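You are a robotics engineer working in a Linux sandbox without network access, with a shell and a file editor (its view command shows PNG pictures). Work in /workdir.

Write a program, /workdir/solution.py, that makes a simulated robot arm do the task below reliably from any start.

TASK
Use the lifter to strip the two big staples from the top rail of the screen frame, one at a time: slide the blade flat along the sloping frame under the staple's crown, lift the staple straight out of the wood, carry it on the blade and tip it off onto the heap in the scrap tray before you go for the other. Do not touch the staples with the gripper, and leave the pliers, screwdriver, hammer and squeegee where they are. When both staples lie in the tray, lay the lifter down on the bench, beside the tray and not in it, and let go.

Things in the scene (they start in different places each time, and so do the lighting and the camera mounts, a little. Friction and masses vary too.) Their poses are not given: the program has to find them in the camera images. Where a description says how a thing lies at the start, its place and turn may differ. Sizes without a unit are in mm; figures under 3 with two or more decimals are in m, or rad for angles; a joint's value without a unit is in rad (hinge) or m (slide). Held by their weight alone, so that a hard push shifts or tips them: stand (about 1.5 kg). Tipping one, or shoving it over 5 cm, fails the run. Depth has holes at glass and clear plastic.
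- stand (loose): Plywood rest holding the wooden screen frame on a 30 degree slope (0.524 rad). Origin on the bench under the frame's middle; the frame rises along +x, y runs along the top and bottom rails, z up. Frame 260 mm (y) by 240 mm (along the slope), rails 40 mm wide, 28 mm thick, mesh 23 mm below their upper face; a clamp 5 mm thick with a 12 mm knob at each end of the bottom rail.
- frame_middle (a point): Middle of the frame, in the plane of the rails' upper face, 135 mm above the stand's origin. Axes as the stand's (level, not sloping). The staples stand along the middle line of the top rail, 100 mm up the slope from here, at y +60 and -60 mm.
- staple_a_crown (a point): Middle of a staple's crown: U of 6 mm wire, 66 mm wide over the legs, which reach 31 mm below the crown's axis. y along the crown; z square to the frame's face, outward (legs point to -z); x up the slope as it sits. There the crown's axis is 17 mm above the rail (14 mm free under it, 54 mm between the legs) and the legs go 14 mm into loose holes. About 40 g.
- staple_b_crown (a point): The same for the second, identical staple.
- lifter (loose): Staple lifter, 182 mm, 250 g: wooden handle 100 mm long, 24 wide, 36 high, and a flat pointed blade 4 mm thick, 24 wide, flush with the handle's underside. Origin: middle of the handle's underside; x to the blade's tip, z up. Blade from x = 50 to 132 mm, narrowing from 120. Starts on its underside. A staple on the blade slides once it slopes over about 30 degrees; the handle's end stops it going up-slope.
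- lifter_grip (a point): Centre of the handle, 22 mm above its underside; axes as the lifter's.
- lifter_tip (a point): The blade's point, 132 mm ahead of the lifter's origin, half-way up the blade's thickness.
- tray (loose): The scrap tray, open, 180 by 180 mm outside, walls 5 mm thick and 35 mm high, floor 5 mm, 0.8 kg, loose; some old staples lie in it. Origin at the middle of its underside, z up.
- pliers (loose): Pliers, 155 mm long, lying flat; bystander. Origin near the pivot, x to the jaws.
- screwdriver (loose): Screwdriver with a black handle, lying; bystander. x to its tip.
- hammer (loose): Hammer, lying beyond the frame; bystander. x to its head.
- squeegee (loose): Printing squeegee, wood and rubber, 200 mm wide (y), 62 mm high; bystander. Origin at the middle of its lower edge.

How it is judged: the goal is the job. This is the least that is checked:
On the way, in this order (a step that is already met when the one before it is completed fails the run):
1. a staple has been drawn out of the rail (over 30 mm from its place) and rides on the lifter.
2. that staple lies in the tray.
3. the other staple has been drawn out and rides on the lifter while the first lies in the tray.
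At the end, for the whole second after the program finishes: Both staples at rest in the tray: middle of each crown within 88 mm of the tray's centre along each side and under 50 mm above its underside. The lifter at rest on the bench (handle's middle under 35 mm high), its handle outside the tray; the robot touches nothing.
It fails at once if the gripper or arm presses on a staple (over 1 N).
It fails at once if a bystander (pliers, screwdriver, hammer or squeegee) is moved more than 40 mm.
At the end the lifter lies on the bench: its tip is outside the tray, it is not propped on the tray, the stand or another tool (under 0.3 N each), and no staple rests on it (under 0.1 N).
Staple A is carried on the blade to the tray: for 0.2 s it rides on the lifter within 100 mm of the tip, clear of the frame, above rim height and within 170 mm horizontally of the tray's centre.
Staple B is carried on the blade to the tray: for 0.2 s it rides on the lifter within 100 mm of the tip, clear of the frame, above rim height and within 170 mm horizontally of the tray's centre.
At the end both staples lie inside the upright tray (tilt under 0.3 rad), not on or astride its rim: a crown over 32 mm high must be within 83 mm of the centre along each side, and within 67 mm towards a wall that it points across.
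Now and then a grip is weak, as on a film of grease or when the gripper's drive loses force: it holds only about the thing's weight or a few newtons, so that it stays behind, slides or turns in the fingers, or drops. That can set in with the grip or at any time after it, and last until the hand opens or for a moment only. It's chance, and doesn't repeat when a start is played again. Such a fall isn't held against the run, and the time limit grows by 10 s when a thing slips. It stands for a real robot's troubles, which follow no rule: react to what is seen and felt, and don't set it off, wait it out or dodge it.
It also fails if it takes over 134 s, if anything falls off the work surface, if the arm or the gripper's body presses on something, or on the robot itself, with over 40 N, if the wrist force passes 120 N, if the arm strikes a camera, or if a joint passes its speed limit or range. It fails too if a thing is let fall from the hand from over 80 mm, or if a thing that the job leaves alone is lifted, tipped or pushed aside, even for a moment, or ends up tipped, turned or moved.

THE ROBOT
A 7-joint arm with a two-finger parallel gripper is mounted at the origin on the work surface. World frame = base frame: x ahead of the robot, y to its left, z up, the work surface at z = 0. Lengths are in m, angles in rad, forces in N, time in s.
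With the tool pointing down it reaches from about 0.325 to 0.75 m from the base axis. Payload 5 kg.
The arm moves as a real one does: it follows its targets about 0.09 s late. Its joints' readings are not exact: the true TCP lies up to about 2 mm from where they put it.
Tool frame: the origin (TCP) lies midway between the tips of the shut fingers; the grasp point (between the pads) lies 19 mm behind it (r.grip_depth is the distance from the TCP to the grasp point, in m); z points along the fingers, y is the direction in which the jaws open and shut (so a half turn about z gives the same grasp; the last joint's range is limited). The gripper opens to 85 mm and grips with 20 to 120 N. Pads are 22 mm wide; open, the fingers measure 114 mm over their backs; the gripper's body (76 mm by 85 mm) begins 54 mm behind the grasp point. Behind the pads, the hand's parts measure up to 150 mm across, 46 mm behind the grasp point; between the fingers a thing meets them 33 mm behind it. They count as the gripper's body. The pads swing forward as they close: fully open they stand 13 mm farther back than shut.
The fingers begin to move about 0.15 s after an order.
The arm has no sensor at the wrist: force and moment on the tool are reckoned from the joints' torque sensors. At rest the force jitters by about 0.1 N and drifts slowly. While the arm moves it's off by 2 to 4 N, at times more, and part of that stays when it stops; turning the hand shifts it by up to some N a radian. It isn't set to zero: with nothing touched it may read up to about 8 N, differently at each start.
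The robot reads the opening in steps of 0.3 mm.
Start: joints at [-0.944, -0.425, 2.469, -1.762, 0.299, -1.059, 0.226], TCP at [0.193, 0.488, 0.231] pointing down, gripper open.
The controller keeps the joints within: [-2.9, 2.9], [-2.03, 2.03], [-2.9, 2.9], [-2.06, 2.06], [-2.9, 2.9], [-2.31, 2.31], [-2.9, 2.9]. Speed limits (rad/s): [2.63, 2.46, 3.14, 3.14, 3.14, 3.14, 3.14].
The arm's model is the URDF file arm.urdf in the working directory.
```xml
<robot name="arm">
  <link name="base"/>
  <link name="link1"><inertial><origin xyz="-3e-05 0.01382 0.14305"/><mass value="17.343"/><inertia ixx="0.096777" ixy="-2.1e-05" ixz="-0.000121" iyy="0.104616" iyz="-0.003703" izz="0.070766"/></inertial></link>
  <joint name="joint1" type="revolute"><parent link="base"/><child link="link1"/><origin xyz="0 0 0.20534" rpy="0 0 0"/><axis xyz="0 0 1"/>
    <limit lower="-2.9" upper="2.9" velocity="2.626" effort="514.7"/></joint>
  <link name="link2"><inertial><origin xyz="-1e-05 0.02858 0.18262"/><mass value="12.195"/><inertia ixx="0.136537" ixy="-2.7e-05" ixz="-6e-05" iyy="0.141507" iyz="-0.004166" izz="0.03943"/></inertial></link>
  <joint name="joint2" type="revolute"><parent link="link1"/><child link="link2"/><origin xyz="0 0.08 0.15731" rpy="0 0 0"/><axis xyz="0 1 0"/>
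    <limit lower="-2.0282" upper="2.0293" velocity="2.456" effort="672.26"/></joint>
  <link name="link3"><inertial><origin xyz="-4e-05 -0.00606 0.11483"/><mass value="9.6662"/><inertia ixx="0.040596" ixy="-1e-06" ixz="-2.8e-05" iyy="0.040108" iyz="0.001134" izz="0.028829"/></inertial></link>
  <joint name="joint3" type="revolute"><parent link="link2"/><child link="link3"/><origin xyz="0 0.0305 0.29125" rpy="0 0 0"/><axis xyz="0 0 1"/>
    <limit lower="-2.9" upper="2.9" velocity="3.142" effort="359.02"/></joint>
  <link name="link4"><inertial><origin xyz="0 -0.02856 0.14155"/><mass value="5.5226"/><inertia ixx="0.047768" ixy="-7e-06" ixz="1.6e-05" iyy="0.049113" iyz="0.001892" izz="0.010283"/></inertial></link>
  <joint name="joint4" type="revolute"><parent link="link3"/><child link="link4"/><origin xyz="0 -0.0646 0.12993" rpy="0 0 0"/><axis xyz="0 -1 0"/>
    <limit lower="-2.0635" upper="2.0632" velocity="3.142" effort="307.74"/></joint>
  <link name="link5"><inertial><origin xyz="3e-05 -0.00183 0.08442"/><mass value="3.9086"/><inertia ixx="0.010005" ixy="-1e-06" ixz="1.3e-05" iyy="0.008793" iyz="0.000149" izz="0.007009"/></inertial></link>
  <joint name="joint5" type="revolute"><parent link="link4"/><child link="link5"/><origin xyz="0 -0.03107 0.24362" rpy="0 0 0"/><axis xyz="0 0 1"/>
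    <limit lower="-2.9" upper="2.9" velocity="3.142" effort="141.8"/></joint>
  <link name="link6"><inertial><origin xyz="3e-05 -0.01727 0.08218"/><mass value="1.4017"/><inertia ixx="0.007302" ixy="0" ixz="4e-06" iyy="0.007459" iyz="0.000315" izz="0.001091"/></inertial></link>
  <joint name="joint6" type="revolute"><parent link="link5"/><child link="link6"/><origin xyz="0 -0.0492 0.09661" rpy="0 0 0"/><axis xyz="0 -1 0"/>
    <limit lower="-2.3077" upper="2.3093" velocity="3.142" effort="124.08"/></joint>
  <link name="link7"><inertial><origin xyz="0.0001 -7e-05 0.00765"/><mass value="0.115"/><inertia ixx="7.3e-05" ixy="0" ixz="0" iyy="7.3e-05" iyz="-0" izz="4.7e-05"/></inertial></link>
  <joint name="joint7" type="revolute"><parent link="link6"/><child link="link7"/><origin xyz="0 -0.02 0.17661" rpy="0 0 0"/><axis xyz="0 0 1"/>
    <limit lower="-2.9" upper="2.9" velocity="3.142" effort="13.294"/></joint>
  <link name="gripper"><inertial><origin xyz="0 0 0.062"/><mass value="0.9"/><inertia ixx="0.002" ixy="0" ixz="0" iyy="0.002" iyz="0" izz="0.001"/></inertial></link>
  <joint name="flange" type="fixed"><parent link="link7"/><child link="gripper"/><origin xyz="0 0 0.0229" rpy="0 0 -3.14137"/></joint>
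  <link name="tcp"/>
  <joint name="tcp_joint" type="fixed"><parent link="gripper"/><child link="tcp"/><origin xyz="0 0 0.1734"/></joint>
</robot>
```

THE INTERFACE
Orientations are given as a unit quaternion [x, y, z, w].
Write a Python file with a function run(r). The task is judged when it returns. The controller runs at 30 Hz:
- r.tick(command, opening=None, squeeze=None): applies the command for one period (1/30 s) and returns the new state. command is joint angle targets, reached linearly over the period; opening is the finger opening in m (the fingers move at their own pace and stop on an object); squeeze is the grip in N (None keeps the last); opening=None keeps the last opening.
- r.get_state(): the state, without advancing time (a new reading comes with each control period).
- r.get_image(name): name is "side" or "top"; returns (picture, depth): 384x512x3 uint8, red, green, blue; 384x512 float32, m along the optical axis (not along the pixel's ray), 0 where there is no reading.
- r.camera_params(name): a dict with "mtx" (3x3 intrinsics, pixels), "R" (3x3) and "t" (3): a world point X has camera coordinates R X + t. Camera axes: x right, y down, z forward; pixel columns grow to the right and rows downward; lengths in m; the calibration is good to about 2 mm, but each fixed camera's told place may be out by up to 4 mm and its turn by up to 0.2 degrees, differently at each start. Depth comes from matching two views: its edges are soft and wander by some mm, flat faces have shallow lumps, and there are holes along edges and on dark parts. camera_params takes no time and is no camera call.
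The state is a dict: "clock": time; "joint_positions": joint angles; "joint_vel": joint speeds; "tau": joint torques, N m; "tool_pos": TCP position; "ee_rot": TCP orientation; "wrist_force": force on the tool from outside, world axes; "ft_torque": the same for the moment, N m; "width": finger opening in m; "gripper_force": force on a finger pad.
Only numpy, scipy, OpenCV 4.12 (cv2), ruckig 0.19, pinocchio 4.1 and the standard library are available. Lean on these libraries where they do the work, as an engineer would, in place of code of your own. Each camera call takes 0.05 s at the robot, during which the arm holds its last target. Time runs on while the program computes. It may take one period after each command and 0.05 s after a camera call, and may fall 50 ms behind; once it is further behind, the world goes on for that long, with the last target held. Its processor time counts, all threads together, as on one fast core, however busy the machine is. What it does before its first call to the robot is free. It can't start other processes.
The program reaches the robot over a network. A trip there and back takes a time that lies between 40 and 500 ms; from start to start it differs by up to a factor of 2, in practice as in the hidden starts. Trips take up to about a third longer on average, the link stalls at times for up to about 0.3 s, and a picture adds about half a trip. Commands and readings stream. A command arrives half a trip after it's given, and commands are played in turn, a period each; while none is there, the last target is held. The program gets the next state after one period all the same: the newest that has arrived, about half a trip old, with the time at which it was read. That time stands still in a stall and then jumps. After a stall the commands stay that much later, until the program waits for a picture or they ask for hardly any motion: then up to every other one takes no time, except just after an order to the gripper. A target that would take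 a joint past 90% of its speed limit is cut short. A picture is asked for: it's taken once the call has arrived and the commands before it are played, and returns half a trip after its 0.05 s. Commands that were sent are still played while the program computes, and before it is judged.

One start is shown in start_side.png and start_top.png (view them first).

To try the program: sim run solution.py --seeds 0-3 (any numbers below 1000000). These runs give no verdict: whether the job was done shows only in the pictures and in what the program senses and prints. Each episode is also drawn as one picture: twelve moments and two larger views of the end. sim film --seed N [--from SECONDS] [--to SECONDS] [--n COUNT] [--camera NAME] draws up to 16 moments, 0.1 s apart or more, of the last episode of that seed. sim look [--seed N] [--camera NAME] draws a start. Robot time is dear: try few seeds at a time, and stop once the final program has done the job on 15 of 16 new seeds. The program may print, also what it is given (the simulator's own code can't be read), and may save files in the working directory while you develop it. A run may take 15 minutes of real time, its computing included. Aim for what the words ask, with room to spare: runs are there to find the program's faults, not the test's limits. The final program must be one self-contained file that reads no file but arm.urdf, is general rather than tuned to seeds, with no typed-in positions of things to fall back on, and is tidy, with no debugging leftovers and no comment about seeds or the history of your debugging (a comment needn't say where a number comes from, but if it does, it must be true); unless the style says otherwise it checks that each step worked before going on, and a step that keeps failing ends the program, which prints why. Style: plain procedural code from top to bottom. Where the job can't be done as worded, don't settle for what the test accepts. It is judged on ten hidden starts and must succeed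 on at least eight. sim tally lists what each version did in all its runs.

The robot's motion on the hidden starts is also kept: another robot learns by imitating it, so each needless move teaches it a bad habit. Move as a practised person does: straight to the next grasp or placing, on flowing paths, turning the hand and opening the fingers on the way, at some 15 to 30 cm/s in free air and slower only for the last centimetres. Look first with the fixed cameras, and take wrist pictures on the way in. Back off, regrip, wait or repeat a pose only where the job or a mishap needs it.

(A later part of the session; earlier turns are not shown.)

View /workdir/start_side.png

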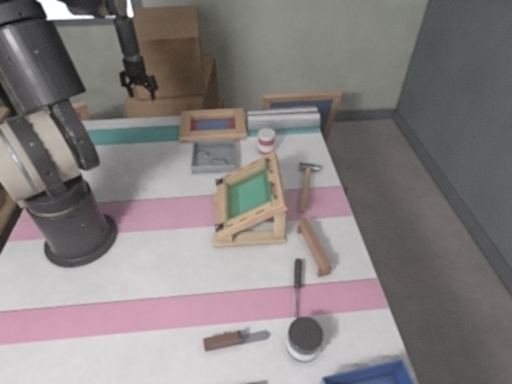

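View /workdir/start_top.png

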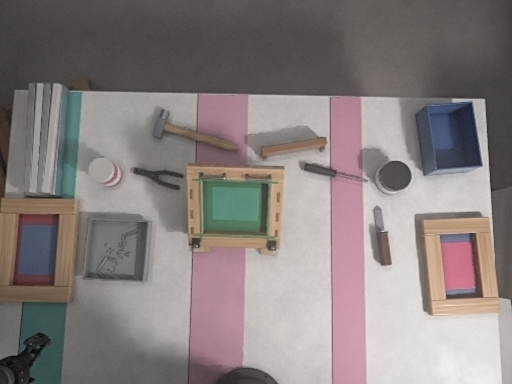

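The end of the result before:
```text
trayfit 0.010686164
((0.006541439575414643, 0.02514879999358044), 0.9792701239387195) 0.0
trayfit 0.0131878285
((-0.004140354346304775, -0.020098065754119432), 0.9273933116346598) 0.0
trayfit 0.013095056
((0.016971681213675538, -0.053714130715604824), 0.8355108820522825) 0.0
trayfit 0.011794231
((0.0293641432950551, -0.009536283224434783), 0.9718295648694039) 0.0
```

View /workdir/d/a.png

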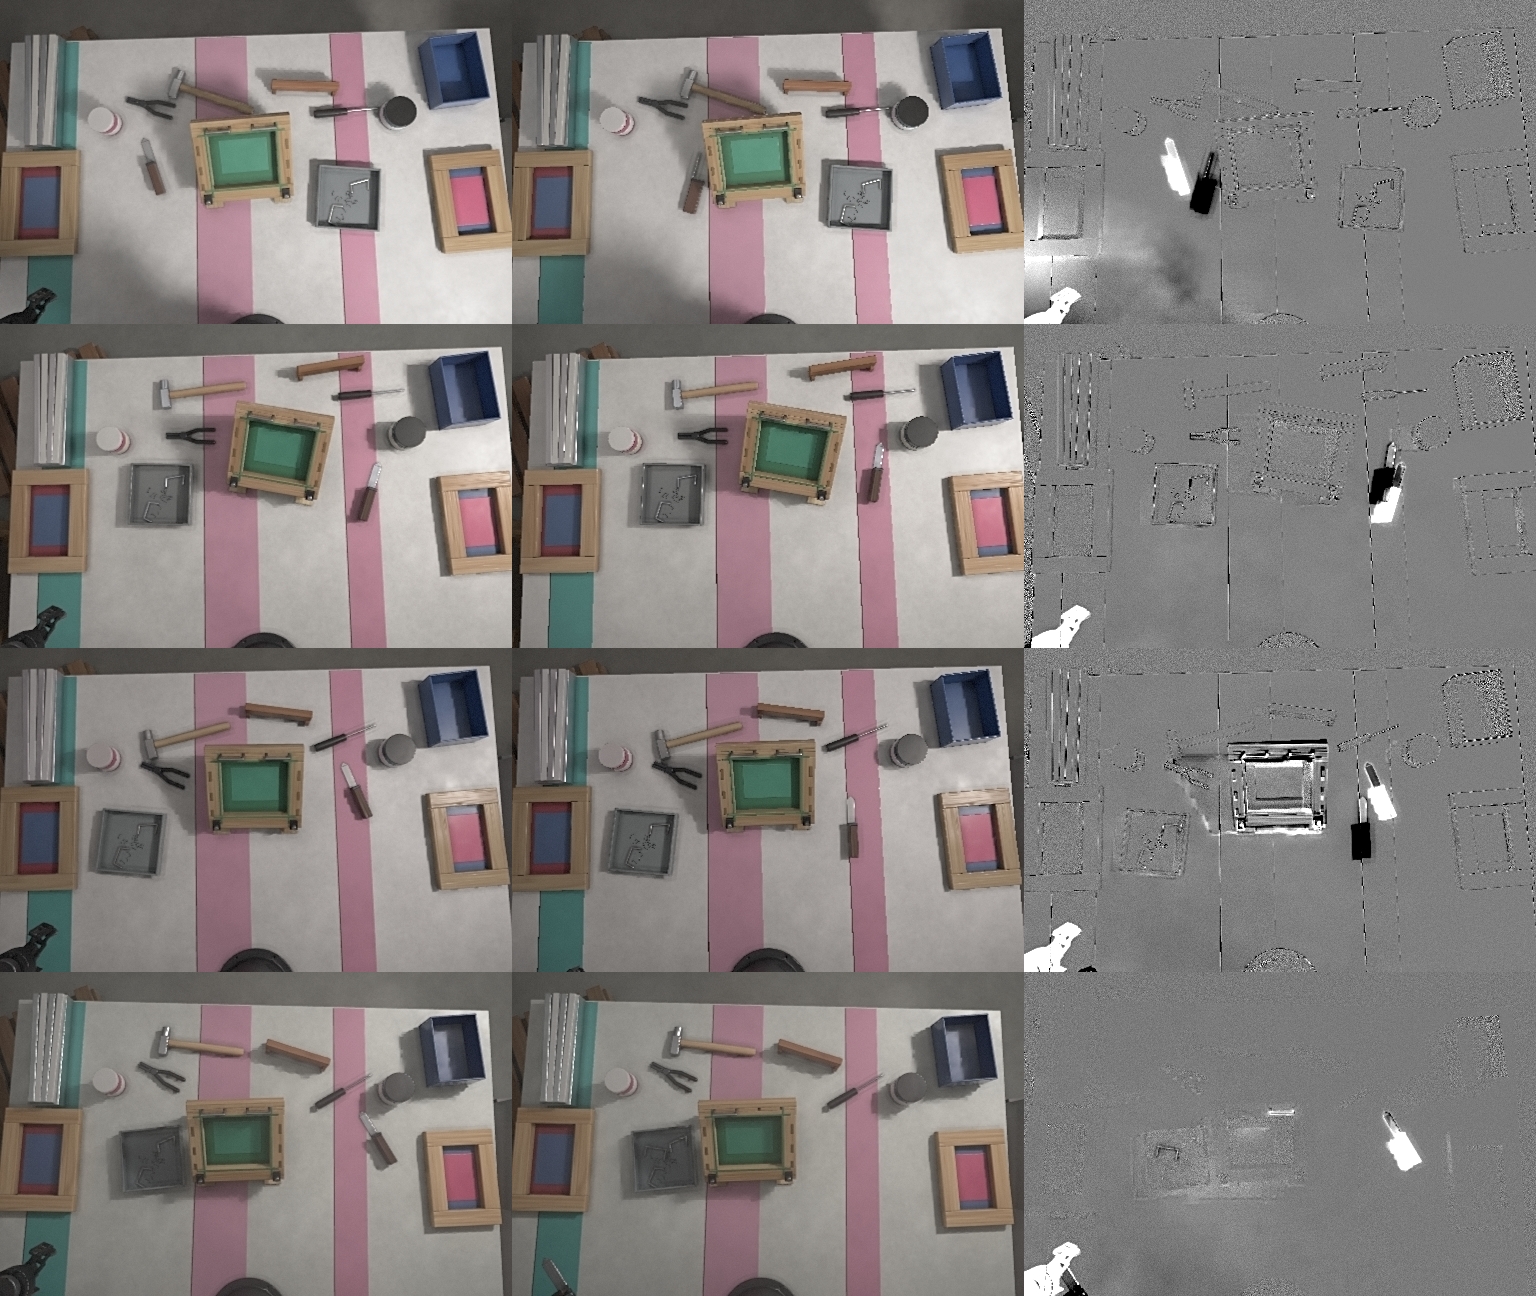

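```bash
cd /workdir; python3 - <<'E'
import re
s=open('solution.py').read()
def rep(a,b):
    global s
    assert a in s,a
    s=s.replace(a,b)
rep('''def staples_in_tray(job, name, view, lifter, count):
    """Whether enough new thin lines show on the tray's floor for it to hold count of our staples."""''','''def staples_in_tray(job, name, view, lifter, count, least):
    """Whether enough new thin lines, of at least that contrast, show in the tray for count staples."""''')
rep('''    # The top camera's sharper picture also shows the edges of shadows more strongly.
    least = {"side": 0.045, "top": 0.1}[name]
''','')
rep("2.8 * np.median(floor)","2.5 * np.median(floor)")
rep('''here(job), count)
                          for name in ("side", "top")):''','''here(job), count, least)
                          for name, least in (("side", 0.045), ("top", 0.1))):''')
rep('staples_in_tray(job, "top", top, here(job), count)','staples_in_tray(job, "top", top, here(job), count, 0.045)')
rep("clear = raised(start, 0.05 * far)","clear = raised(start, 0.07 * far)")
open('debug.py','w').write(s)
s=re.sub(r"^ *print\('.*\n","",s,flags=re.M)
open('solution.py','w').write(s)
E
awk 'length>120' solution.py; wc -l solution.py; sed -n '1,60p;195,2000p' solution.py | head -c 29000
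```

```bash
cd /workdir; sed -n '/^def work_fingers/,$p' solution.py
```

```text
914 solution.py
"""Strip two staples from a screen frame with a lifter and tip them into the scrap tray.

Poses are pinocchio SE3 transforms. Moves are planned for the lifter; job.hold is the tool's pose
in the lifter's frame. Steps that can go wrong return a word for the trouble, or None.
"""
from collections import namedtuple
from itertools import combinations, product
from types import SimpleNamespace

import cv2
import numpy as np
import pinocchio as pin
from scipy.interpolate import BSpline
from scipy.optimize import least_squares

cv2.setNumThreads(1)

# The things, in m and rad.
SLOPE = 0.524
FRAME_HEIGHT = 0.135
STAPLE_UP = 0.100
STAPLE_SIDES = (0.060, -0.060)
CROWN_HEIGHT = 0.017
HANDLE_HEIGHT = 0.036
HANDLE_WIDTH = 0.024
WOOD_ENDS = (-0.050, 0.043)  # a grey ferrule covers the rest of the handle
TIP = 0.132
BLADE_THICKNESS = 0.004
TRAY_HALF = 0.090

# The arm. It works with the elbow swung out to the left, which lets the hand come close enough
# to the base for the slope and far enough out for the tray.
PERIOD = 1 / 30
MODEL = pin.buildModelFromUrdf("arm.urdf")
DATA = MODEL.createData()
TCP = MODEL.getFrameId("tcp")
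JOINT_RANGE = np.array([2.9, 2.03, 2.9, 2.06, 2.9, 2.31, 2.9])
JOINT_SPEED = 0.5 * MODEL.velocityLimit
JOINT_ACCEL = 1.8
WORK_POSTURE = np.array([0.6, 1.0, -0.95, -1.7, 1.2, -1.0, -0.8])
FREE_JOINTS = [0, 1, 3, 4, 5, 6]

# The way of working.
FAST, MEDIUM, SLOW = 0.27, 0.15, 0.07
TURN_SPEED = 1.1
OPENING = 0.055
EASED = HANDLE_WIDTH - 0.0006  # the opening at which the pads press with some 30 N
LIGHT_SQUEEZE, FIRM, SQUEEZE = 20.0, 65.0, 100.0
GRIP_AHEAD, GRIP_HEIGHT, GRIP_LEAN = 0.015, 0.026, 0.08  # near the lifter's point of balance
SKIM = 0.0046  # midway in the blade's room between the rail and the crown
BLADE_DIP = 0.03  # keeps the handle's end off the bottom rail
TIP_PITCH = -0.80
TRIES = 4
DROP, BUMP, MISS = "the lifter dropped", "the lifter bumped into something", "the blade missed the staple"

View = namedtuple("View", "rgb points mtx rot origin")


class Failure(Exception):
    """A step that can't be completed."""

def fit_edges(make_pose, guess, spread, view, find_marks, reaches=(4, 2.5, 2)):
    """Refine pose parameters until the model's edges lie on those in the picture."""
    guess = params = np.array(guess, float)
    for reach in reaches:
        points, target, normal, weight = find_marks(view, make_pose(params), reach)

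        def misfit(trial):
            gaps = np.sum((project(view, place(make_pose(trial), points)) - target) * normal, axis=1)
            return np.r_[weight * gaps, (trial - guess) / spread]

        params = least_squares(misfit, params, loss="cauchy", f_scale=0.6, x_scale=spread, max_nfev=8).x
    return params


# ---------------------------------------------------------------- finding things

def frame_pose(params):
    """The plane of the rails: x up the slope, z out of the frame's face."""
    return pose(params[0], params[1], FRAME_HEIGHT, params[2], SLOPE)


def frame_marks(view, frame, reach):
    """The frame's outline and the edges where its rails give way to the mesh."""
    wood = warmth(view.rgb)
    box = ((-0.120, 0.120), (-0.130, 0.130), (-0.028, 0.0))
    outer = edge_marks(view, wood, frame, outline(box, frame, view), np.zeros(3), reach)
    eye = frame.actInv(view.origin)
    window = []
    for axis, sign in product((0, 1), (-1, 1)):
        ends = np.array([[-0.055, -0.060, 0.0], [0.055, 0.060, 0.0]])
        ends[:, axis] = sign * (0.080, 0.090)[axis]
        ends[:, 2] = -0.023 if sign * (eye[axis] - ends[0, axis]) < 0 else 0.0
        window.append(ends)
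    inner = edge_marks(view, -wood, frame, window, np.zeros(3), reach)
    return [np.concatenate(pair) for pair in zip(outer, inner)]


def find_frame(top, side):
    """The frame's pose, and for each camera the shift that makes it agree with that pose."""
    height = top.points[..., 2]
    for points, colours in blobs(top, (height > 0.068) & (height < 0.22), 3000):
        centre, length, width, _ = footprint(points)
        if 0.23 < length < 0.33 and width > 0.18 and np.mean(colours[:, 1] > colours[:, 0]) > 0.15:
            break
    else:
        raise Failure("the screen frame is not in sight")
    rise = np.linalg.lstsq(np.c_[points[:, :2], np.ones(len(points))], points[:, 2], rcond=None)[0]
    yaw = np.arctan2(rise[1], rise[0])
    # The top rail's end face shows from above, which puts the patch's middle too far up the slope.
    guess = place(pose(*centre, 0, yaw), [-0.015, 0, 0])[:2]
    spread = np.array([0.02, 0.02, 0.1])
    by_top = fit_edges(frame_pose, [*guess, yaw], spread, top, frame_marks, (6, 4, 2.5, 2))
    by_side = fit_edges(frame_pose, by_top, spread, side, frame_marks)
    if np.any(abs(by_top - by_side) > [0.02, 0.025, 0.07]):
        raise Failure("the cameras disagree about the screen frame")
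    both = by_top + np.array([0.5, 0.3, 0.3]) * (by_side - by_top)
    return frame_pose(both), {"top": np.r_[(both - by_top)[:2], 0], "side": np.r_[(both - by_side)[:2], 0]}


def find_tray(top):
    """The tray's pose: the best fit of a square of thin, low, grey walls to a map of heights."""
    cell = 0.004
    xs, ys = np.arange(0.1, 0.9, cell), np.arange(-0.7, 0.7, cell)
    pixels = project(top, grid(xs, ys, [0.02]).reshape(len(xs), len(ys), 3))
    height = np.nan_to_num(sample(top.points[..., 2], pixels))
    walls = np.clip(height, 0, 0.025) * ((height < 0.05) & (abs(warmth(sample(top.rgb, pixels))) < 0.1))
    ticks = np.arange(-40, 41) * cell
    fits = []
    for yaw in np.arange(-np.pi / 4, np.pi / 4, 0.06):
        square = abs(place(pose(yaw=-yaw), grid(ticks, ticks, [0]))).max(axis=1).reshape(len(ticks), -1)
        gap = abs(square - (TRAY_HALF - 0.0025))
        on, beside = gap < 0.006, (gap > 0.014) & (gap < 0.026)
        response = cv2.filter2D(walls, -1, np.float32(on / on.sum() - beside / beside.sum()))
        row, col = np.unravel_index(response.argmax(), response.shape)
        fits.append((response.max(), xs[row], ys[col], yaw))
    score, x, y, yaw = max(fits)
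    if score < 0.007:
        raise Failure("the tray is not in sight")
    return pose(x, y, 0, yaw)


def tray_gap(tray, points):
    """How far points lie outside the tray, seen from above."""
    return np.linalg.norm(np.maximum(abs(place(tray.inverse(), points)[..., :2]) - TRAY_HALF, 0), axis=-1)


def wood_marks(view, frame, reach):
    """The outline of the handle's wooden part, whose middle is the frame's origin."""
    half = (WOOD_ENDS[1] - WOOD_ENDS[0]) / 2
    box = ((-half, half), (-HANDLE_WIDTH / 2, HANDLE_WIDTH / 2), (0.0, HANDLE_HEIGHT))
    return edge_marks(view, warmth(view.rgb), frame, outline(box, frame, view), np.mean(box, axis=1), reach)


def blade_contrast(view, lifter):
    """How clearly a strip stands out from both its sides where the blade should be."""
    xs = np.linspace(0.062, 0.118, 12)
    bands = [sample(view.rgb, project(view, place(lifter, grid(xs, ys, [BLADE_THICKNESS])))).mean(axis=0)
             for ys in ([-0.006, 0.0, 0.006], [-0.021], [0.021])]
    return min(np.linalg.norm(np.log((bands[0] + 5) / (beside + 5))) for beside in bands[1:])


def find_lifter(job, top, side, rise):
    """The lifter's pose, taking its upper face for its top, and whether it lies on the bench.

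    rise is an image of heights above whatever else is known to be there. None if it isn't seen.
    """
    handles = []
    for points, colours in blobs(top, rise > 0.015, 100):
        _, length, width, _ = footprint(points)
        middle = np.median(points[:, 2])
        brown = np.median(warmth(colours[points[:, 2] >= middle]))
        if 0.075 < length < 0.14 and 0.015 < width < 0.065 and middle < 0.24 and brown > 0.065:
            handles.append((brown, points))
    if not handles:
        return None
    _, points = max(handles, key=lambda handle: handle[0])
    centre, length, _, yaw = footprint(points)
    local = place(pose(*centre, 0, yaw).inverse(), points)
    ridge = local[(abs(local[:, 0]) < 0.38 * length) & (abs(local[:, 1]) < 0.007)]
    climb, level = np.polyfit(ridge[:, 0], ridge[:, 2], 1)
    on_bench = level < 0.044 and abs(climb) < 0.22 and tray_gap(job.tray, points).min() > 0
    if on_bench:
        def lying(params):
            return pose(params[0], params[1], 0, params[2])
        wood = lying(fit_edges(lying, [*centre, yaw], np.array([0.01, 0.01, 0.1]), top, wood_marks))
    else:
        face = pose(*centre, level, yaw, np.arctan(climb))
        if abs(job.frame.actInv(face.translation)[:2]).max() < 0.12:
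            normal = face.rotation.T @ job.frame.rotation[:, 2]
            face = face * pose(roll=np.arctan2(-normal[1], normal[2]))
        wood = face * pose(z=-HANDLE_HEIGHT)
    ends = [wood * pose(yaw=turn) * pose(-np.mean(WOOD_ENDS)) for turn in (0, np.pi)]
    return max(ends, key=lambda end: blade_contrast(top, end) + blade_contrast(side, end)), on_bench


def survey(job, top, side):
    """Find the frame and the tray, and keep the pictures to compare later ones with."""
    job.frame, shifts = find_frame(top, side)
    for name, view in (("top", top), ("side", side)):
        job.shifts[name] = job.shifts[name] + shifts[name]
        job.before[name] = view._replace(origin=view.origin + shifts[name],
                                         points=view.points + shifts[name].astype(np.float32))
    job.tray = find_tray(job.before["top"])


def forget_lifter(job, lifter):
    """Paint bare bench over the lifter in the kept top picture."""
    top = job.before["top"]
    bare = silhouette(top, lifter, [-0.065, TIP + 0.01], 0.028, HANDLE_HEIGHT)
    bare &= ~(top.points[..., 2] > 0.06) & (tray_gap(job.tray, top.points) != 0)
    top.points[bare, 2] = 0
    top.rgb[bare] = np.median(top.rgb[::4, ::4][abs(top.points[::4, ::4, 2]) < 0.01], axis=0)


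# ---------------------------------------------------------------- checks by eye

def blade_offset(job, top, lifter):
    """How far the blade, held over the mesh, is from where it should be; None if it isn't there."""
    metal = steel(top, job.before["top"])

    def under(image, xs, ys, z=0.0):
        return sample(image, project(top, place(lifter, grid(xs, ys, [BLADE_THICKNESS + z]))))

    xs, ys = np.arange(0.066, 0.117, 0.003), np.arange(-40, 41) / 1000
    profile = np.convolve(under(metal, xs, ys).reshape(len(xs), -1).mean(axis=0), np.ones(19) / 19, "same")
    band = profile[20:-20] - (profile[:-40] + profile[40:]) / 2
    if band.max() < 0.25:
        return None
    across = np.average(ys[20:-20], weights=np.maximum(band - 0.6 * band.max(), 0))
    heights = place(lifter.inverse(), under(top.points, xs, across + np.array([-0.002, 0.002])))[:, 2]
    heights = heights[np.isfinite(heights)]
    # Soft depth edges make the narrow blade read low against the mesh.
    up = heights.mean() - BLADE_THICKNESS + 0.002 if len(heights) > 5 else 0.0
    xs = np.arange(TIP - 0.035, TIP + 0.035, 0.001)
    ahead = xs[np.argmax(np.cumsum(under(metal, xs, [across], up) - 0.4))] - TIP - 0.001
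    return np.array([ahead, across, up])


def staple_on_blade(job, top, lifter):
    """Whether a wire sticks out from the side of the blade."""
    xs, ys = np.arange(0.031, 0.135, 0.003), np.arange(0.018, 0.031, 0.003)
    metal = steel(top, job.before["top"])
    scores = []
    for sign in (1, -1):
        strip = sample(metal, project(top, place(lifter, grid(xs, sign * ys, [0.007])))).reshape(len(xs), -1)
        scores.append((strip[3:-3] - np.maximum(strip[:-6], strip[6:])).mean(axis=1).max())
    return max(scores) > 0.09


def staple_in_rail(job, top, y):
    """Whether the ends of a crown stand out from the rail as they did in the kept picture."""
    crown = grid([STAPLE_UP], y + np.r_[-28:-18:3, 19:29:3] / 1000, [CROWN_HEIGHT])

    def contrast(view):
        wire, wood = [warmth(sample(view.rgb, project(view, place(job.frame, crown + [up, 0, 0])))).mean()
                      for up in (0, 0.017)]
        return wood - wire

    return contrast(top) > 0.85 * contrast(job.before["top"])


def staples_in_tray(job, name, view, lifter, count, least):
    """Whether enough new thin lines, of at least that contrast, show in the tray for count staples."""
    before, known = job.tray_views[name]
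    change = cv2.GaussianBlur(brightening(view, before), (0, 0), 0.6)
    kernel = np.ones((5, 5), np.uint8)
    lines = np.maximum(cv2.morphologyEx(change, cv2.MORPH_TOPHAT, kernel),
                       cv2.morphologyEx(change, cv2.MORPH_BLACKHAT, kernel))
    hidden = ((view.points[..., 2] > 0.045) | (before.points[..., 2] > 0.045)
              | silhouette(view, lifter, [0, TIP], HANDLE_WIDTH / 2, BLADE_THICKNESS)
              | silhouette(view, lifter, [0, 2 * GRIP_AHEAD], 0.03, 0.06))
    lines[cv2.dilate(hidden.astype(np.uint8), np.ones((7, 7), np.uint8)) > 0] = 0
    ticks = np.arange(-0.063, 0.064, 0.003)
    floor = np.sort(sample(lines, project(view, place(job.tray, grid(ticks, ticks, [0.01])))))
    floor, cells = floor[floor > 0], 36 * (count - known)
    if len(floor) < 4 * cells or floor[-cells] < max(least, 2.5 * np.median(floor)):
        return False
    job.tray_views[name] = view, count
    return True


def lifter_is_missing(side, lifter):
    """Whether the camera sees bare bench where the handle should lie."""
    pixels = project(side, place(lifter, grid(np.linspace(-0.04, 0.03, 8), [0], [HANDLE_HEIGHT / 2])))
    return np.mean(sample(side.points, pixels)[:, 2] < 0.008) > 0.7


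# ---------------------------------------------------------------- the arm

def tool_pose(q):
    pin.framesForwardKinematics(MODEL, DATA, q)
    return DATA.oMf[TCP].copy()


def solve(target, q):
    """Joint angles near q for a tool pose, with the elbow's swivel left as it is."""
    q = q.copy()
    for _ in range(30):
        error = pin.log6(tool_pose(q).actInv(target)).vector
        if np.linalg.norm(error) < 1e-5:
            return q
        jacobian = pin.computeFrameJacobian(MODEL, DATA, q, TCP)[:, FREE_JOINTS]
        step = jacobian.T @ np.linalg.solve(jacobian @ jacobian.T + 1e-6 * np.eye(6), error)
        q[FREE_JOINTS] += step * min(1.0, 0.3 / abs(step).max())
    return None


def reach_margin(target):
    """How far the joints stay from their limits, and the elbow from straight, at a tool pose."""
    q = solve(target, WORK_POSTURE)
    return -1.0 if q is None else min((JOINT_RANGE - abs(q)).min(), -q[3] - 0.3)


def curve(start, end, *bends):
    """Poses from start to end, on a Bezier curve drawn towards the given points.

    On a bent curve the turning is done early, so that the last stretch is a plain approach.
    """
    controls = np.array([start.translation, *bends, end.translation])
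    degree = len(controls) - 1
    turn = pin.log3(start.rotation.T @ end.rotation)
    size = np.linalg.norm(np.diff(controls, axis=0), axis=1).sum() + 0.15 * np.linalg.norm(turn)
    shares = np.linspace(0, 1, 3 + int(size / 0.012))[1:]
    points = BSpline(np.repeat([0.0, 1.0], degree + 1), controls, degree)(shares)
    turned = np.sin(shares * np.pi / 2) if bends else shares
    return [pin.SE3(start.rotation @ pin.exp3(turn * share), point) for share, point in zip(turned, points)]


def joint_path(q, legs, hold):
    """(joint angles, speed) along legs of (poses, speed); hold is the tool's pose in the moved frame."""
    path = []
    for poses, speed in legs:
        for target in poses:
            q = solve(target * hold, q)
            if q is None or np.any(abs(q) > JOINT_RANGE - 0.02):
                raise Failure("a move is out of the arm's reach")
            path.append((q, speed))
    return path


def swing_path(start, end, frame):
    """A short, upright path for the hand, on which the arm changes into its working posture."""
    shares = np.linspace(0, 1, 18)
    basis = BSpline.design_matrix(shares, np.r_[0, 0, 0, np.linspace(0, 1, 4), 1, 1, 1], 3).toarray()
    stand = pose(*frame.translation[:2], 0, heading(frame))

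    def joints(inner):
        return basis @ np.vstack([start, inner.reshape(-1, 7), end])

    def cost(inner):
        qs = joints(inner)
        tools = np.array([tool_pose(q).homogeneous for q in qs])
        points = tools[:, :3, 3]
        beside = np.linalg.norm(np.maximum(abs(place(stand.inverse(), points)[:, :2]) - [0.12, 0.14], 0), axis=1)
        floor = np.maximum(points[-1, 2], 0.29 - 1.5 * beside)
        return np.concatenate([
            np.diff(qs, axis=0).ravel(), 3 * np.diff(qs, 2, axis=0).ravel(),
            10 * np.diff(points, axis=0).ravel(), 30 * np.diff(points, 2, axis=0).ravel(),
            0.7 * tools[:, :2, 2].ravel(), 30 * np.maximum(floor - points[:, 2], 0),
            20 * np.maximum(abs(qs) - JOINT_RANGE + 0.12, 0).ravel()])

    inner = least_squares(cost, np.linspace(start, end, 6)[1:-1].ravel(), ftol=1e-2, max_nfev=12).x
    return [(q, FAST) for q in joints(inner)[1:]]


def timed(start, path):
    """Joint targets, one per period, that run along a path with its corners and ends smoothed."""
    qs = np.array([start] + [q for q, _ in path])
    tools = [tool_pose(q) for q in qs]
    steps = abs(np.diff(qs, axis=0))
    spans = [max(np.linalg.norm(b.translation - a.translation) / speed,
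                 np.linalg.norm(pin.log3(a.rotation.T @ b.rotation)) / TURN_SPEED,
                 (step / JOINT_SPEED).max(), 1e-3)
             for a, b, step, (_, speed) in zip(tools, tools[1:], steps, path)]
    # The heavy joints make the arm sway unless they gather and lose speed gently.
    travel = steps[:, :4].max(axis=1) + 1e-6
    rates = np.r_[0.25, travel / spans, 0.25]
    for i in [*range(len(travel)), *reversed(range(len(travel)))]:
        rates[i + 1] = min(rates[i + 1], np.sqrt(min(rates[i], rates[i + 2]) ** 2 + 2 * JOINT_ACCEL * travel[i]))
    times = np.r_[0, np.cumsum(travel / rates[1:-1])]
    window = np.hanning(19)[1:-1]
    ticks = np.arange(2 - len(window), np.ceil(times[-1] / PERIOD) + len(window)) * PERIOD
    return np.column_stack([np.convolve(np.interp(ticks, times, joint), window / window.sum(), "valid")
                            for joint in qs.T])


def here(job):
    """Where the lifter should be, by the arm's last target."""
    return tool_pose(job.q) * job.hold.inverse()


def force_jump(forces):
    """How far the latest forces have grown away from those of the last second."""
    if len(forces) < 6:
        return 0.0
    now, before = np.median(forces[-3:], axis=0), np.median(forces[-30:-3], axis=0)
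    return np.linalg.norm(now - before) if np.linalg.norm(now) > np.linalg.norm(before) else 0.0


def play(job, path, opening=None, bump=None, on_weak=None):
    """Run along a joint path, braking if the lifter drops or the force jumps by more than bump.

    on_weak says what to do if the grip's force sags: "brake", "report" it at the end, or nothing.
    """
    targets = timed(job.q, path)
    start, forces, trouble = tool_pose(job.q).translation, [], None
    index, rate, braking = 0.0, 1.0, False
    while index < len(targets) - 1 and rate > 0:
        index = min(index + rate, len(targets) - 1)
        job.q = np.array([np.interp(index, range(len(targets)), joint) for joint in targets.T])
        state = job.r.tick(job.q, opening)
        if forces or np.linalg.norm(state["tool_pos"] - start) > 0.006:
            forces.append(np.subtract(state["wrist_force"], job.idle_force))
        if job.loaded and state["width"] < 0.6 * HANDLE_WIDTH:
            job.loaded, trouble, braking = False, DROP, True
        elif bump and trouble != DROP and force_jump(forces) > bump:
            trouble, braking = BUMP, True
        elif on_weak and not trouble and state["gripper_force"] < FIRM:
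            trouble, braking = "the grip weakened", on_weak == "brake"
        if braking:
            rate -= 0.125
    return trouble


def move(job, legs, **watch):
    return play(job, joint_path(job.q, legs, job.hold), **watch)


def swing_to(job, target, clearance, legs=(), **watch):
    """Rise straight up by the clearance, swing over to the target and go on along the legs."""
    start = here(job)
    path = joint_path(job.q, [(curve(start, raised(start, clearance)), FAST)], job.hold) if clearance > 0 else []
    end = solve(target * job.hold, WORK_POSTURE)
    if end is None:
        raise Failure("a move is out of the arm's reach")
    path += swing_path(path[-1][0] if path else job.q, end, job.frame)
    return play(job, path + joint_path(end, legs, job.hold), **watch)


def work_fingers(job, opening, squeeze, done):
    """Give an order to the gripper and stand still until done(state); False if that doesn't come."""
    return any(done(job.r.tick(job.q, opening, squeeze)) for _ in range(40))


def close_hand(job):
    """Close gently, then squeeze; whether the handle is held firmly across its width."""
    work_fingers(job, 0.0, LIGHT_SQUEEZE, lambda state: state["width"] < OPENING - 0.004)
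    for squeeze in np.linspace(LIGHT_SQUEEZE, SQUEEZE, 7):
        job.r.tick(job.q, 0.0, squeeze)
    firm = work_fingers(job, 0.0, SQUEEZE, lambda state: state["gripper_force"] > 0.85 * SQUEEZE
                        or state["width"] < 0.002)
    width = job.r.get_state()["width"]
    job.loaded = firm and width > 0.6 * HANDLE_WIDTH
    return job.loaded and width < HANDLE_WIDTH + 0.004


def open_hand(job):
    job.loaded = False
    if not work_fingers(job, OPENING, None, lambda state: state["width"] > HANDLE_HEIGHT + 0.004):
        raise Failure("the hand doesn't open")


# ---------------------------------------------------------------- taking up and laying down the lifter

def grip_pose(job, ahead=GRIP_AHEAD, height=GRIP_HEIGHT, lean=GRIP_LEAN, turn=0.0):
    """The tool's pose in the lifter's frame."""
    return pose(ahead, 0, height, pitch=-lean) * pose(yaw=turn, roll=np.pi) * pose(z=job.r.grip_depth)


def hand_fits(top, tool):
    """Whether the arm reaches a tool pose with nothing in the way of the open hand."""
    x, y, z = place(tool.inverse(), top.points[top.points[..., 2] > 0.014]).T
    fingers = (z < 0) & (z > -0.05) & (abs(x) < 0.015) & (abs(y) > 0.028) & (abs(y) < 0.046)
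    body = (z < -0.048) & (z > -0.25) & (abs(x) < 0.043) & (abs(y) < np.where(z > -0.12, 0.079, 0.05))
    return np.sum(fingers | body) < 8 and reach_margin(tool) > 0.06


def grasp(job, lifter):
    """Go to the lifter, opening on the way, and close the hand on it."""
    over, near = lifter * pose(z=0.08), lifter * pose(z=0.02)
    legs = [(curve(over, near), MEDIUM), (curve(near, lifter), SLOW)]
    if swing_to(job, over, 0, legs, opening=OPENING, bump=15.0):
        return False
    if close_hand(job):
        return True
    if not job.loaded and job.r.get_state()["width"] > 0.6 * HANDLE_WIDTH:
        print("The grip is weak.")
        open_hand(job)
        return close_hand(job)
    return False


def free_spot(job, beside_tray):
    """The handiest clear place on the bench for the lifter."""
    top, start, cell = job.before["top"], here(job), 0.01
    xs, ys = np.arange(0.1, 0.85, cell), np.arange(-0.65, 0.65, cell)
    pixels = project(top, grid(xs, ys, [0]).reshape(len(xs), len(ys), 3))
    height = sample(cv2.medianBlur(np.nan_to_num(top.points[..., 2], nan=1.0), 5), pixels)
    light = sample(top.rgb, pixels).sum(axis=-1)
    taken = (abs(height) > 0.011) | (light < 0.35 * np.median(light))
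    taken |= tray_gap(job.tray, grid(xs, ys, [0])).reshape(taken.shape) == 0
    low_room, high_room = [cell * cv2.distanceTransform((~mask).astype(np.uint8), cv2.DIST_L2, 5)
                           for mask in (taken, height > 0.06)]
    spots = grid(np.arange(0.2, 0.62, 0.015), np.arange(-0.5, 0.5, 0.015), np.arange(-1.6, 1.61, 0.2))
    spots = spots[np.hypot(spots[:, 0], spots[:, 1]) > 0.335]
    along = np.array([-0.05, -0.02, GRIP_AHEAD, 0.05, 0.09, TIP])
    axis = spots[:, None, :2] + along[:, None] * np.c_[np.cos(spots[:, 2]), np.sin(spots[:, 2])][:, None]
    rows, cols = np.rint((axis - [xs[0], ys[0]]) / cell).astype(int).transpose(2, 0, 1)
    clear = np.all((low_room[rows, cols] > [0.045, 0.05, 0.06, 0.05, 0.045, 0.045])
                   & (high_room[rows, cols] > [0.07, 0.09, 0.12, 0.09, 0.08, 0.06]), axis=1)
    spots, axis = spots[clear], axis[clear]
    cost = np.linalg.norm(spots[:, :2] - start.translation[:2], axis=1)
    cost += 0.12 * abs(wrap(spots[:, 2] - heading(start)))
    if beside_tray:
        cost += 2 * tray_gap(job.tray, np.dstack([axis, np.zeros(axis.shape[:2])])).mean(axis=1)
    for x, y, yaw in spots[np.argsort(cost)[:600]]:
        spot = pose(x, y, 0, yaw)
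        if all(reach_margin(raised(spot, up) * job.hold) > 0.12 for up in (0, 0.1)):
            return spot
    raise Failure("there is no free place on the bench for the lifter")


def let_go(job):
    """Open the hand at the end of a set-down; False if the lifter was lost on the way."""
    kept = job.loaded
    if kept and here(job).translation[2] > 0.065:
        raise Failure("something is in the way of laying the lifter down")
    open_hand(job)
    return kept


def set_down(job, spot):
    """Carry the lifter to a spot, easing the grip so that it can give on the bench, and let go."""
    start = here(job)
    near, low, end = raised(spot, 0.06), raised(spot, 0.02), raised(spot, 0.003)
    move(job, [(curve(start, near, above(start, 0.02), above(near, 0.07)), FAST),
               (curve(near, low), MEDIUM), (curve(low, end), 0.7 * SLOW)], opening=EASED, bump=12.0)
    return let_go(job)


def set_down_slipped(job, spot):
    """Set down a lifter that may hang nose down, or low by most of the handle's height.

    It is held lightly and brought in backwards, so that the bench turns it level, and let go
    as high as it may hang low.
    """
    start = here(job)
    height, firm = start.translation[2], job.r.get_state()["gripper_force"] > FIRM
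    far = min(1.0, np.linalg.norm((spot.translation - start.translation)[:2]) / 0.15)
    end = raised(spot, min(0.026, height))
    near = end * pose(0.06 * far, 0, max(0.085 * far, min(0.04, height - 0.026)))
    clear = raised(start, 0.07 * far)
    bends = above(clear, 0.05 * far), above(near, max(height, 0.12) * far)
    if not move(job, [(curve(start, clear), MEDIUM), (curve(clear, near, *bends), FAST)]):
        move(job, [(curve(near, end), SLOW)], opening=EASED if firm else None, bump=25.0)
    return let_go(job)


def step_aside(job, bearing):
    """Take the hand out of the top camera's way."""
    target = pose(0.45 * np.cos(bearing), 0.45 * np.sin(bearing), 0.26, bearing / 2)
    swing_to(job, target, np.clip(0.2 - here(job).translation[2], 0.04, 0.1))


def look_for_lifter(job, all_round):
    """Step aside and find the lifter; all_round, from far enough to find the frame and tray anew."""
    x, y, _ = here(job).translation
    job.hold = grip_pose(job)
    for bearing in ([] if all_round or y > 0.1 else [np.arctan2(y, x) + 0.7]) + [1.3]:
        step_aside(job, bearing)
        top, side = look(job, "top"), look(job, "side")
        before = job.before["top"]
        rise = (top.points[..., 2] - before.points[..., 2]) * (brightening(top, before) < -0.15)
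        found = find_lifter(job, top, side, rise)
        if found:
            if all_round and found[1]:
                survey(job, top, side)
                forget_lifter(job, found[0])
            return *found, top
    raise Failure("the lifter is lost from sight")


def shift_lifter(job, lifter, on_bench, top, beside_tray):
    """Take the lifter from an awkward place, by any grip there is room for, to the open bench.

    Returns where it then lies, if that is certain.
    """
    for lean, ahead, turn in product((0, -0.35, 0.35, -0.7, 0.7), (0.0, -0.03, 0.025), (0, np.pi)):
        hold = grip_pose(job, ahead, GRIP_HEIGHT if on_bench else HANDLE_HEIGHT, lean, turn)
        if hand_fits(top, lifter * hold) and reach_margin(lifter * pose(z=0.08) * hold) > 0.06:
            break
    else:
        raise Failure("the lifter lies where the hand can't get at it")
    job.hold = hold
    upright = grasp(job, lifter)
    if not job.loaded:
        return None
    spot = free_spot(job, beside_tray)
    over, low, end = raised(spot, 0.1), raised(spot, 0.035), raised(spot, 0.004 if on_bench else 0.012)
    swing_to(job, over, 0.1, [(curve(over, low), MEDIUM), (curve(low, end), 0.7 * SLOW)], bump=20.0)
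    return spot if let_go(job) and upright and on_bench else None


def fetch_lifter(job, all_round, sighting=None):
    """Take the lifter in the working grip, looking for it unless it has just been sighted."""
    for _ in range(TRIES):
        if not sighting:
            open_hand(job)
        lifter, on_bench, top = sighting or look_for_lifter(job, all_round)
        sighting, job.hold = None, grip_pose(job)
        if not (on_bench and hand_fits(top, lifter * job.hold)):
            spot = shift_lifter(job, lifter, on_bench, top, False)
            sighting = None if spot is None else (spot, True, job.before["top"])
        elif grasp(job, lifter):
```

```text
def work_fingers(job, opening, squeeze, done):
    """Give an order to the gripper and stand still until done(state); False if that doesn't come."""
    return any(done(job.r.tick(job.q, opening, squeeze)) for _ in range(40))


def close_hand(job):
    """Close gently, then squeeze; whether the handle is held firmly across its width."""
    work_fingers(job, 0.0, LIGHT_SQUEEZE, lambda state: state["width"] < OPENING - 0.004)
    for squeeze in np.linspace(LIGHT_SQUEEZE, SQUEEZE, 7):
        job.r.tick(job.q, 0.0, squeeze)
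    firm = work_fingers(job, 0.0, SQUEEZE, lambda state: state["gripper_force"] > 0.85 * SQUEEZE
                        or state["width"] < 0.002)
    width = job.r.get_state()["width"]
    job.loaded = firm and width > 0.6 * HANDLE_WIDTH
    return job.loaded and width < HANDLE_WIDTH + 0.004


def open_hand(job):
    job.loaded = False
    if not work_fingers(job, OPENING, None, lambda state: state["width"] > HANDLE_HEIGHT + 0.004):
        raise Failure("the hand doesn't open")


# ---------------------------------------------------------------- taking up and laying down the lifter

def grip_pose(job, ahead=GRIP_AHEAD, height=GRIP_HEIGHT, lean=GRIP_LEAN, turn=0.0):
    """The tool's pose in the lifter's frame."""
    return pose(ahead, 0, height, pitch=-lean) * pose(yaw=turn, roll=np.pi) * pose(z=job.r.grip_depth)


def hand_fits(top, tool):
    """Whether the arm reaches a tool pose with nothing in the way of the open hand."""
    x, y, z = place(tool.inverse(), top.points[top.points[..., 2] > 0.014]).T
    fingers = (z < 0) & (z > -0.05) & (abs(x) < 0.015) & (abs(y) > 0.028) & (abs(y) < 0.046)
    body = (z < -0.048) & (z > -0.25) & (abs(x) < 0.043) & (abs(y) < np.where(z > -0.12, 0.079, 0.05))
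    return np.sum(fingers | body) < 8 and reach_margin(tool) > 0.06


def grasp(job, lifter):
    """Go to the lifter, opening on the way, and close the hand on it."""
    over, near = lifter * pose(z=0.08), lifter * pose(z=0.02)
    legs = [(curve(over, near), MEDIUM), (curve(near, lifter), SLOW)]
    if swing_to(job, over, 0, legs, opening=OPENING, bump=15.0):
        return False
    if close_hand(job):
        return True
    if not job.loaded and job.r.get_state()["width"] > 0.6 * HANDLE_WIDTH:
        print("The grip is weak.")
        open_hand(job)
        return close_hand(job)
    return False


def free_spot(job, beside_tray):
    """The handiest clear place on the bench for the lifter."""
    top, start, cell = job.before["top"], here(job), 0.01
    xs, ys = np.arange(0.1, 0.85, cell), np.arange(-0.65, 0.65, cell)
    pixels = project(top, grid(xs, ys, [0]).reshape(len(xs), len(ys), 3))
    height = sample(cv2.medianBlur(np.nan_to_num(top.points[..., 2], nan=1.0), 5), pixels)
    light = sample(top.rgb, pixels).sum(axis=-1)
    taken = (abs(height) > 0.011) | (light < 0.35 * np.median(light))
    taken |= tray_gap(job.tray, grid(xs, ys, [0])).reshape(taken.shape) == 0
    low_room, high_room = [cell * cv2.distanceTransform((~mask).astype(np.uint8), cv2.DIST_L2, 5)
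                           for mask in (taken, height > 0.06)]
    spots = grid(np.arange(0.2, 0.62, 0.015), np.arange(-0.5, 0.5, 0.015), np.arange(-1.6, 1.61, 0.2))
    spots = spots[np.hypot(spots[:, 0], spots[:, 1]) > 0.335]
    along = np.array([-0.05, -0.02, GRIP_AHEAD, 0.05, 0.09, TIP])
    axis = spots[:, None, :2] + along[:, None] * np.c_[np.cos(spots[:, 2]), np.sin(spots[:, 2])][:, None]
    rows, cols = np.rint((axis - [xs[0], ys[0]]) / cell).astype(int).transpose(2, 0, 1)
    clear = np.all((low_room[rows, cols] > [0.045, 0.05, 0.06, 0.05, 0.045, 0.045])
                   & (high_room[rows, cols] > [0.07, 0.09, 0.12, 0.09, 0.08, 0.06]), axis=1)
    spots, axis = spots[clear], axis[clear]
    cost = np.linalg.norm(spots[:, :2] - start.translation[:2], axis=1)
    cost += 0.12 * abs(wrap(spots[:, 2] - heading(start)))
    if beside_tray:
        cost += 2 * tray_gap(job.tray, np.dstack([axis, np.zeros(axis.shape[:2])])).mean(axis=1)
    for x, y, yaw in spots[np.argsort(cost)[:600]]:
        spot = pose(x, y, 0, yaw)
        if all(reach_margin(raised(spot, up) * job.hold) > 0.12 for up in (0, 0.1)):
            return spot
    raise Failure("there is no free place on the bench for the lifter")


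def let_go(job):
    """Open the hand at the end of a set-down; False if the lifter was lost on the way."""
    kept = job.loaded
    if kept and here(job).translation[2] > 0.065:
        raise Failure("something is in the way of laying the lifter down")
    open_hand(job)
    return kept


def set_down(job, spot):
    """Carry the lifter to a spot, easing the grip so that it can give on the bench, and let go."""
    start = here(job)
    near, low, end = raised(spot, 0.06), raised(spot, 0.02), raised(spot, 0.003)
    move(job, [(curve(start, near, above(start, 0.02), above(near, 0.07)), FAST),
               (curve(near, low), MEDIUM), (curve(low, end), 0.7 * SLOW)], opening=EASED, bump=12.0)
    return let_go(job)


def set_down_slipped(job, spot):
    """Set down a lifter that may hang nose down, or low by most of the handle's height.

    It is held lightly and brought in backwards, so that the bench turns it level, and let go
    as high as it may hang low.
    """
    start = here(job)
    height, firm = start.translation[2], job.r.get_state()["gripper_force"] > FIRM
    far = min(1.0, np.linalg.norm((spot.translation - start.translation)[:2]) / 0.15)
    end = raised(spot, min(0.026, height))
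    near = end * pose(0.06 * far, 0, max(0.085 * far, min(0.04, height - 0.026)))
    clear = raised(start, 0.07 * far)
    bends = above(clear, 0.05 * far), above(near, max(height, 0.12) * far)
    if not move(job, [(curve(start, clear), MEDIUM), (curve(clear, near, *bends), FAST)]):
        move(job, [(curve(near, end), SLOW)], opening=EASED if firm else None, bump=25.0)
    return let_go(job)


def step_aside(job, bearing):
    """Take the hand out of the top camera's way."""
    target = pose(0.45 * np.cos(bearing), 0.45 * np.sin(bearing), 0.26, bearing / 2)
    swing_to(job, target, np.clip(0.2 - here(job).translation[2], 0.04, 0.1))


def look_for_lifter(job, all_round):
    """Step aside and find the lifter; all_round, from far enough to find the frame and tray anew."""
    x, y, _ = here(job).translation
    job.hold = grip_pose(job)
    for bearing in ([] if all_round or y > 0.1 else [np.arctan2(y, x) + 0.7]) + [1.3]:
        step_aside(job, bearing)
        top, side = look(job, "top"), look(job, "side")
        before = job.before["top"]
        rise = (top.points[..., 2] - before.points[..., 2]) * (brightening(top, before) < -0.15)
        found = find_lifter(job, top, side, rise)
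        if found:
            if all_round and found[1]:
                survey(job, top, side)
                forget_lifter(job, found[0])
            return *found, top
    raise Failure("the lifter is lost from sight")


def shift_lifter(job, lifter, on_bench, top, beside_tray):
    """Take the lifter from an awkward place, by any grip there is room for, to the open bench.

    Returns where it then lies, if that is certain.
    """
    for lean, ahead, turn in product((0, -0.35, 0.35, -0.7, 0.7), (0.0, -0.03, 0.025), (0, np.pi)):
        hold = grip_pose(job, ahead, GRIP_HEIGHT if on_bench else HANDLE_HEIGHT, lean, turn)
        if hand_fits(top, lifter * hold) and reach_margin(lifter * pose(z=0.08) * hold) > 0.06:
            break
    else:
        raise Failure("the lifter lies where the hand can't get at it")
    job.hold = hold
    upright = grasp(job, lifter)
    if not job.loaded:
        return None
    spot = free_spot(job, beside_tray)
    over, low, end = raised(spot, 0.1), raised(spot, 0.035), raised(spot, 0.004 if on_bench else 0.012)
    swing_to(job, over, 0.1, [(curve(over, low), MEDIUM), (curve(low, end), 0.7 * SLOW)], bump=20.0)
    return spot if let_go(job) and upright and on_bench else None


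def fetch_lifter(job, all_round, sighting=None):
    """Take the lifter in the working grip, looking for it unless it has just been sighted."""
    for _ in range(TRIES):
        if not sighting:
            open_hand(job)
        lifter, on_bench, top = sighting or look_for_lifter(job, all_round)
        sighting, job.hold = None, grip_pose(job)
        if not (on_bench and hand_fits(top, lifter * job.hold)):
            spot = shift_lifter(job, lifter, on_bench, top, False)
            sighting = None if spot is None else (spot, True, job.before["top"])
        elif grasp(job, lifter):
            return
        elif abs(job.r.get_state()["width"] - HANDLE_HEIGHT) < 0.004:
            open_hand(job)
            raise Failure("the lifter has fallen on its side, and the hand can't turn it upright")
    raise Failure("the lifter can't be gripped")


def regrip(job, all_round):
    """After trouble: set the lifter down and take it afresh, looking first if its place is in doubt."""
    fell_far = not job.loaded and here(job).translation[2] > 0.1
    if job.loaded:
        spot = free_spot(job, False)
        if set_down_slipped(job, spot) and not all_round:
            if not move(job, [(curve(here(job), spot), 0.5 * SLOW)], bump=12.0) and close_hand(job):
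                return
    fetch_lifter(job, all_round or fell_far)


def put_away(job, trouble):
    """Lay the lifter down beside the tray, let go and see that it lies there."""
    spot = free_spot(job, True)
    if job.loaded and (set_down_slipped if trouble else set_down)(job, spot):
        move(job, [(curve(here(job), raised(here(job), 0.08)), MEDIUM)])
        if not lifter_is_missing(look(job, "side"), spot):
            return
    for _ in range(TRIES):
        open_hand(job)
        lifter, on_bench, top = look_for_lifter(job, True)
        gaps = tray_gap(job.tray, place(lifter, grid([-0.05, 0.04, TIP], [0], [0])))
        if on_bench and 0.025 < gaps.min() < 0.1:
            return
        shift_lifter(job, lifter, on_bench, top, True)
    raise Failure("the lifter can't be laid down beside the tray")


# ---------------------------------------------------------------- stripping a staple

def blade_pose(job, along, y, height, dip=BLADE_DIP):
    """The lifter's pose with its tip at a place over the frame."""
    return job.frame * pose(along, y, height, pitch=-dip) * pose(-TIP)


def back_out(job):
    """Draw the blade back from under the crown, raising the handle clear of the bottom rail."""
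    along, y, height = job.frame.actInv(place(here(job), [TIP, 0, 0]))
    height = min(height, SKIM + 0.002) if along > STAPLE_UP - 0.01 else height
    way = [here(job), blade_pose(job, along, y, height)]
    way += [blade_pose(job, min(along, limit), y, height + up, 0.2)
            for limit, up in ((STAPLE_UP + 0.015, 0), (STAPLE_UP - 0.025, 0), (STAPLE_UP - 0.035, 0.03))]
    move(job, [(curve(a, b), SLOW) for a, b in zip(way, way[1:])])


def draw_staple(job, y, regripped):
    """Slide the blade under a staple and lift it out. Returns (whether it came out, trouble)."""
    start = here(job)
    hover = blade_pose(job, STAPLE_UP - 0.040, y, 0.015)
    near = hover * pose(z=0.02)
    rise = 0.06 + max(0.0, near.translation[2] - start.translation[2])
    legs = [(curve(start, near, above(start, rise), above(near, 0.11)), FAST), (curve(near, hover), SLOW)]
    trouble = move(job, legs, bump=12.0, on_weak="brake")
    if trouble:
        return False, trouble
    offset = blade_offset(job, look(job, "top"), hover)
    if offset is None or np.any(abs(offset) > [0.025, 0.018, 0.009 if regripped else 0.0065]):
        return False, "the lifter has shifted in the fingers"

    # The picture is about as exact as the arm is, so each gets its say on the blade's height.
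    amend = pose(*(-offset * [1.0, 1.0, 0.6]))
    entry, under, free = [blade_pose(job, STAPLE_UP + past, y, SKIM + lift) * amend
                          for past, lift in ((-0.022, 0), (0.045, 0), (0.045, 0.03))]
    out = raised(free, 0.035)
    legs = [(curve(hover, entry), SLOW), (curve(entry, under), SLOW),
            (curve(under, free), 0.7 * SLOW), (curve(free, out), MEDIUM)]
    trouble = move(job, legs, bump=8.0, on_weak="brake")
    if trouble and job.loaded:
        along, _, lifted = under.actInv(here(job).translation)
        if along < -0.008 or lifted < 0.005 or (trouble == BUMP and lifted < 0.015):
            back_out(job)
            return False, trouble
        via = free if lifted < 0.03 else out
        move(job, [(curve(here(job), via), 0.7 * SLOW), (curve(via, out), MEDIUM)])
    if not job.loaded:
        return False, DROP
    top = look(job, "top")
    if not staple_on_blade(job, top, out * pose(*offset)) and staple_in_rail(job, top, y):
        return False, MISS
    return True, trouble


def tipping_poses(job):
    """Level over the tray, then nose down at the heap, turned no more than the arm's reach asks."""
    for turn in sorted(np.arange(-1.5, 1.51, 0.1), key=abs):
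        yaw = heading(job.frame) + turn
        tipped = pose(*job.tray.translation[:2], 0, yaw) * pose(-0.025, 0, 0.047, pitch=TIP_PITCH) * pose(-TIP)
        level = pose(*above(tipped, 0.015), yaw, -0.1)
        if min(reach_margin(tipped * job.hold), reach_margin(level * job.hold)) > 0.2:
            return level, tipped
    raise Failure("the tray is out of reach")


def tip_off(job, y, count):
    """Carry the staple to the tray and tip it off. Returns (whether it lies there, trouble)."""
    start = here(job)
    level, tipped = tipping_poses(job)
    legs = [(curve(start, level, above(start, 0.05), above(level, 0.09)), FAST), (curve(level, tipped), MEDIUM)]
    trouble = move(job, legs, bump=12.0, on_weak="report")
    if trouble == BUMP and np.linalg.norm(here(job).translation - tipped.translation) > 0.03:
        start = here(job)
        level, tipped = raised(level, 0.04), raised(tipped, 0.04)
        move(job, [(curve(start, level, above(start, 0.1), above(level, 0.09)), MEDIUM),
                   (curve(level, tipped), MEDIUM)], bump=12.0)
    if job.loaded and any(staples_in_tray(job, name, look(job, name), here(job), count, least)
                          for name, least in (("side", 0.045), ("top", 0.1))):
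        return True, trouble

    # In doubt, get a clear view of the rail and the tray.
    step_aside(job, 1.3)
    top = look(job, "top")
    if staple_in_rail(job, top, y):
        return False, trouble or MISS
    if not staples_in_tray(job, "top", top, here(job), count, 0.045):
        raise Failure("a staple is neither in the rail nor in the tray, and the blade can't pick it up")
    return True, trouble


def work(job):
    survey(job, look(job, "top"), look(job, "side"))
    job.tray_views = {name: (view, 0) for name, view in job.before.items()}
    top = job.before["top"]
    found = find_lifter(job, top, job.before["side"], top.points[..., 2])
    if not found or not found[1]:
        raise Failure("no lifter lies on the bench")
    lifter = found[0]
    forget_lifter(job, lifter)
    fetch_lifter(job, False, (lifter, True, top))

    trouble = None
    nearer_first = sorted(STAPLE_SIDES, key=lambda y: -y * job.frame.actInv(lifter.translation)[1])
    for count, y in enumerate(nearer_first, 1):
        for attempt in range(TRIES):
            if trouble:
                regrip(job, all_round=trouble == BUMP or attempt > 1)
            done, trouble = draw_staple(job, y, attempt > 0)
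            if done:
                done, later_trouble = tip_off(job, y, count)
                trouble = later_trouble or trouble
            if trouble:
                print(f"Staple {count}: {trouble}.")
            if done:
                break
        else:
            raise Failure(f"staple {count} is still in the rail after {TRIES} tries")
    put_away(job, trouble)


def run(r):
    state = r.get_state()
    job = SimpleNamespace(r=r, q=np.array(state["joint_positions"]), idle_force=state["wrist_force"],
                          loaded=False, before={}, shifts={"top": np.zeros(3), "side": np.zeros(3)})
    job.hold = grip_pose(job)
    try:
        work(job)
        print("Both staples lie in the tray and the lifter lies beside it.")
    except Failure as reason:
        print(f"Stopped: {reason}.")
```

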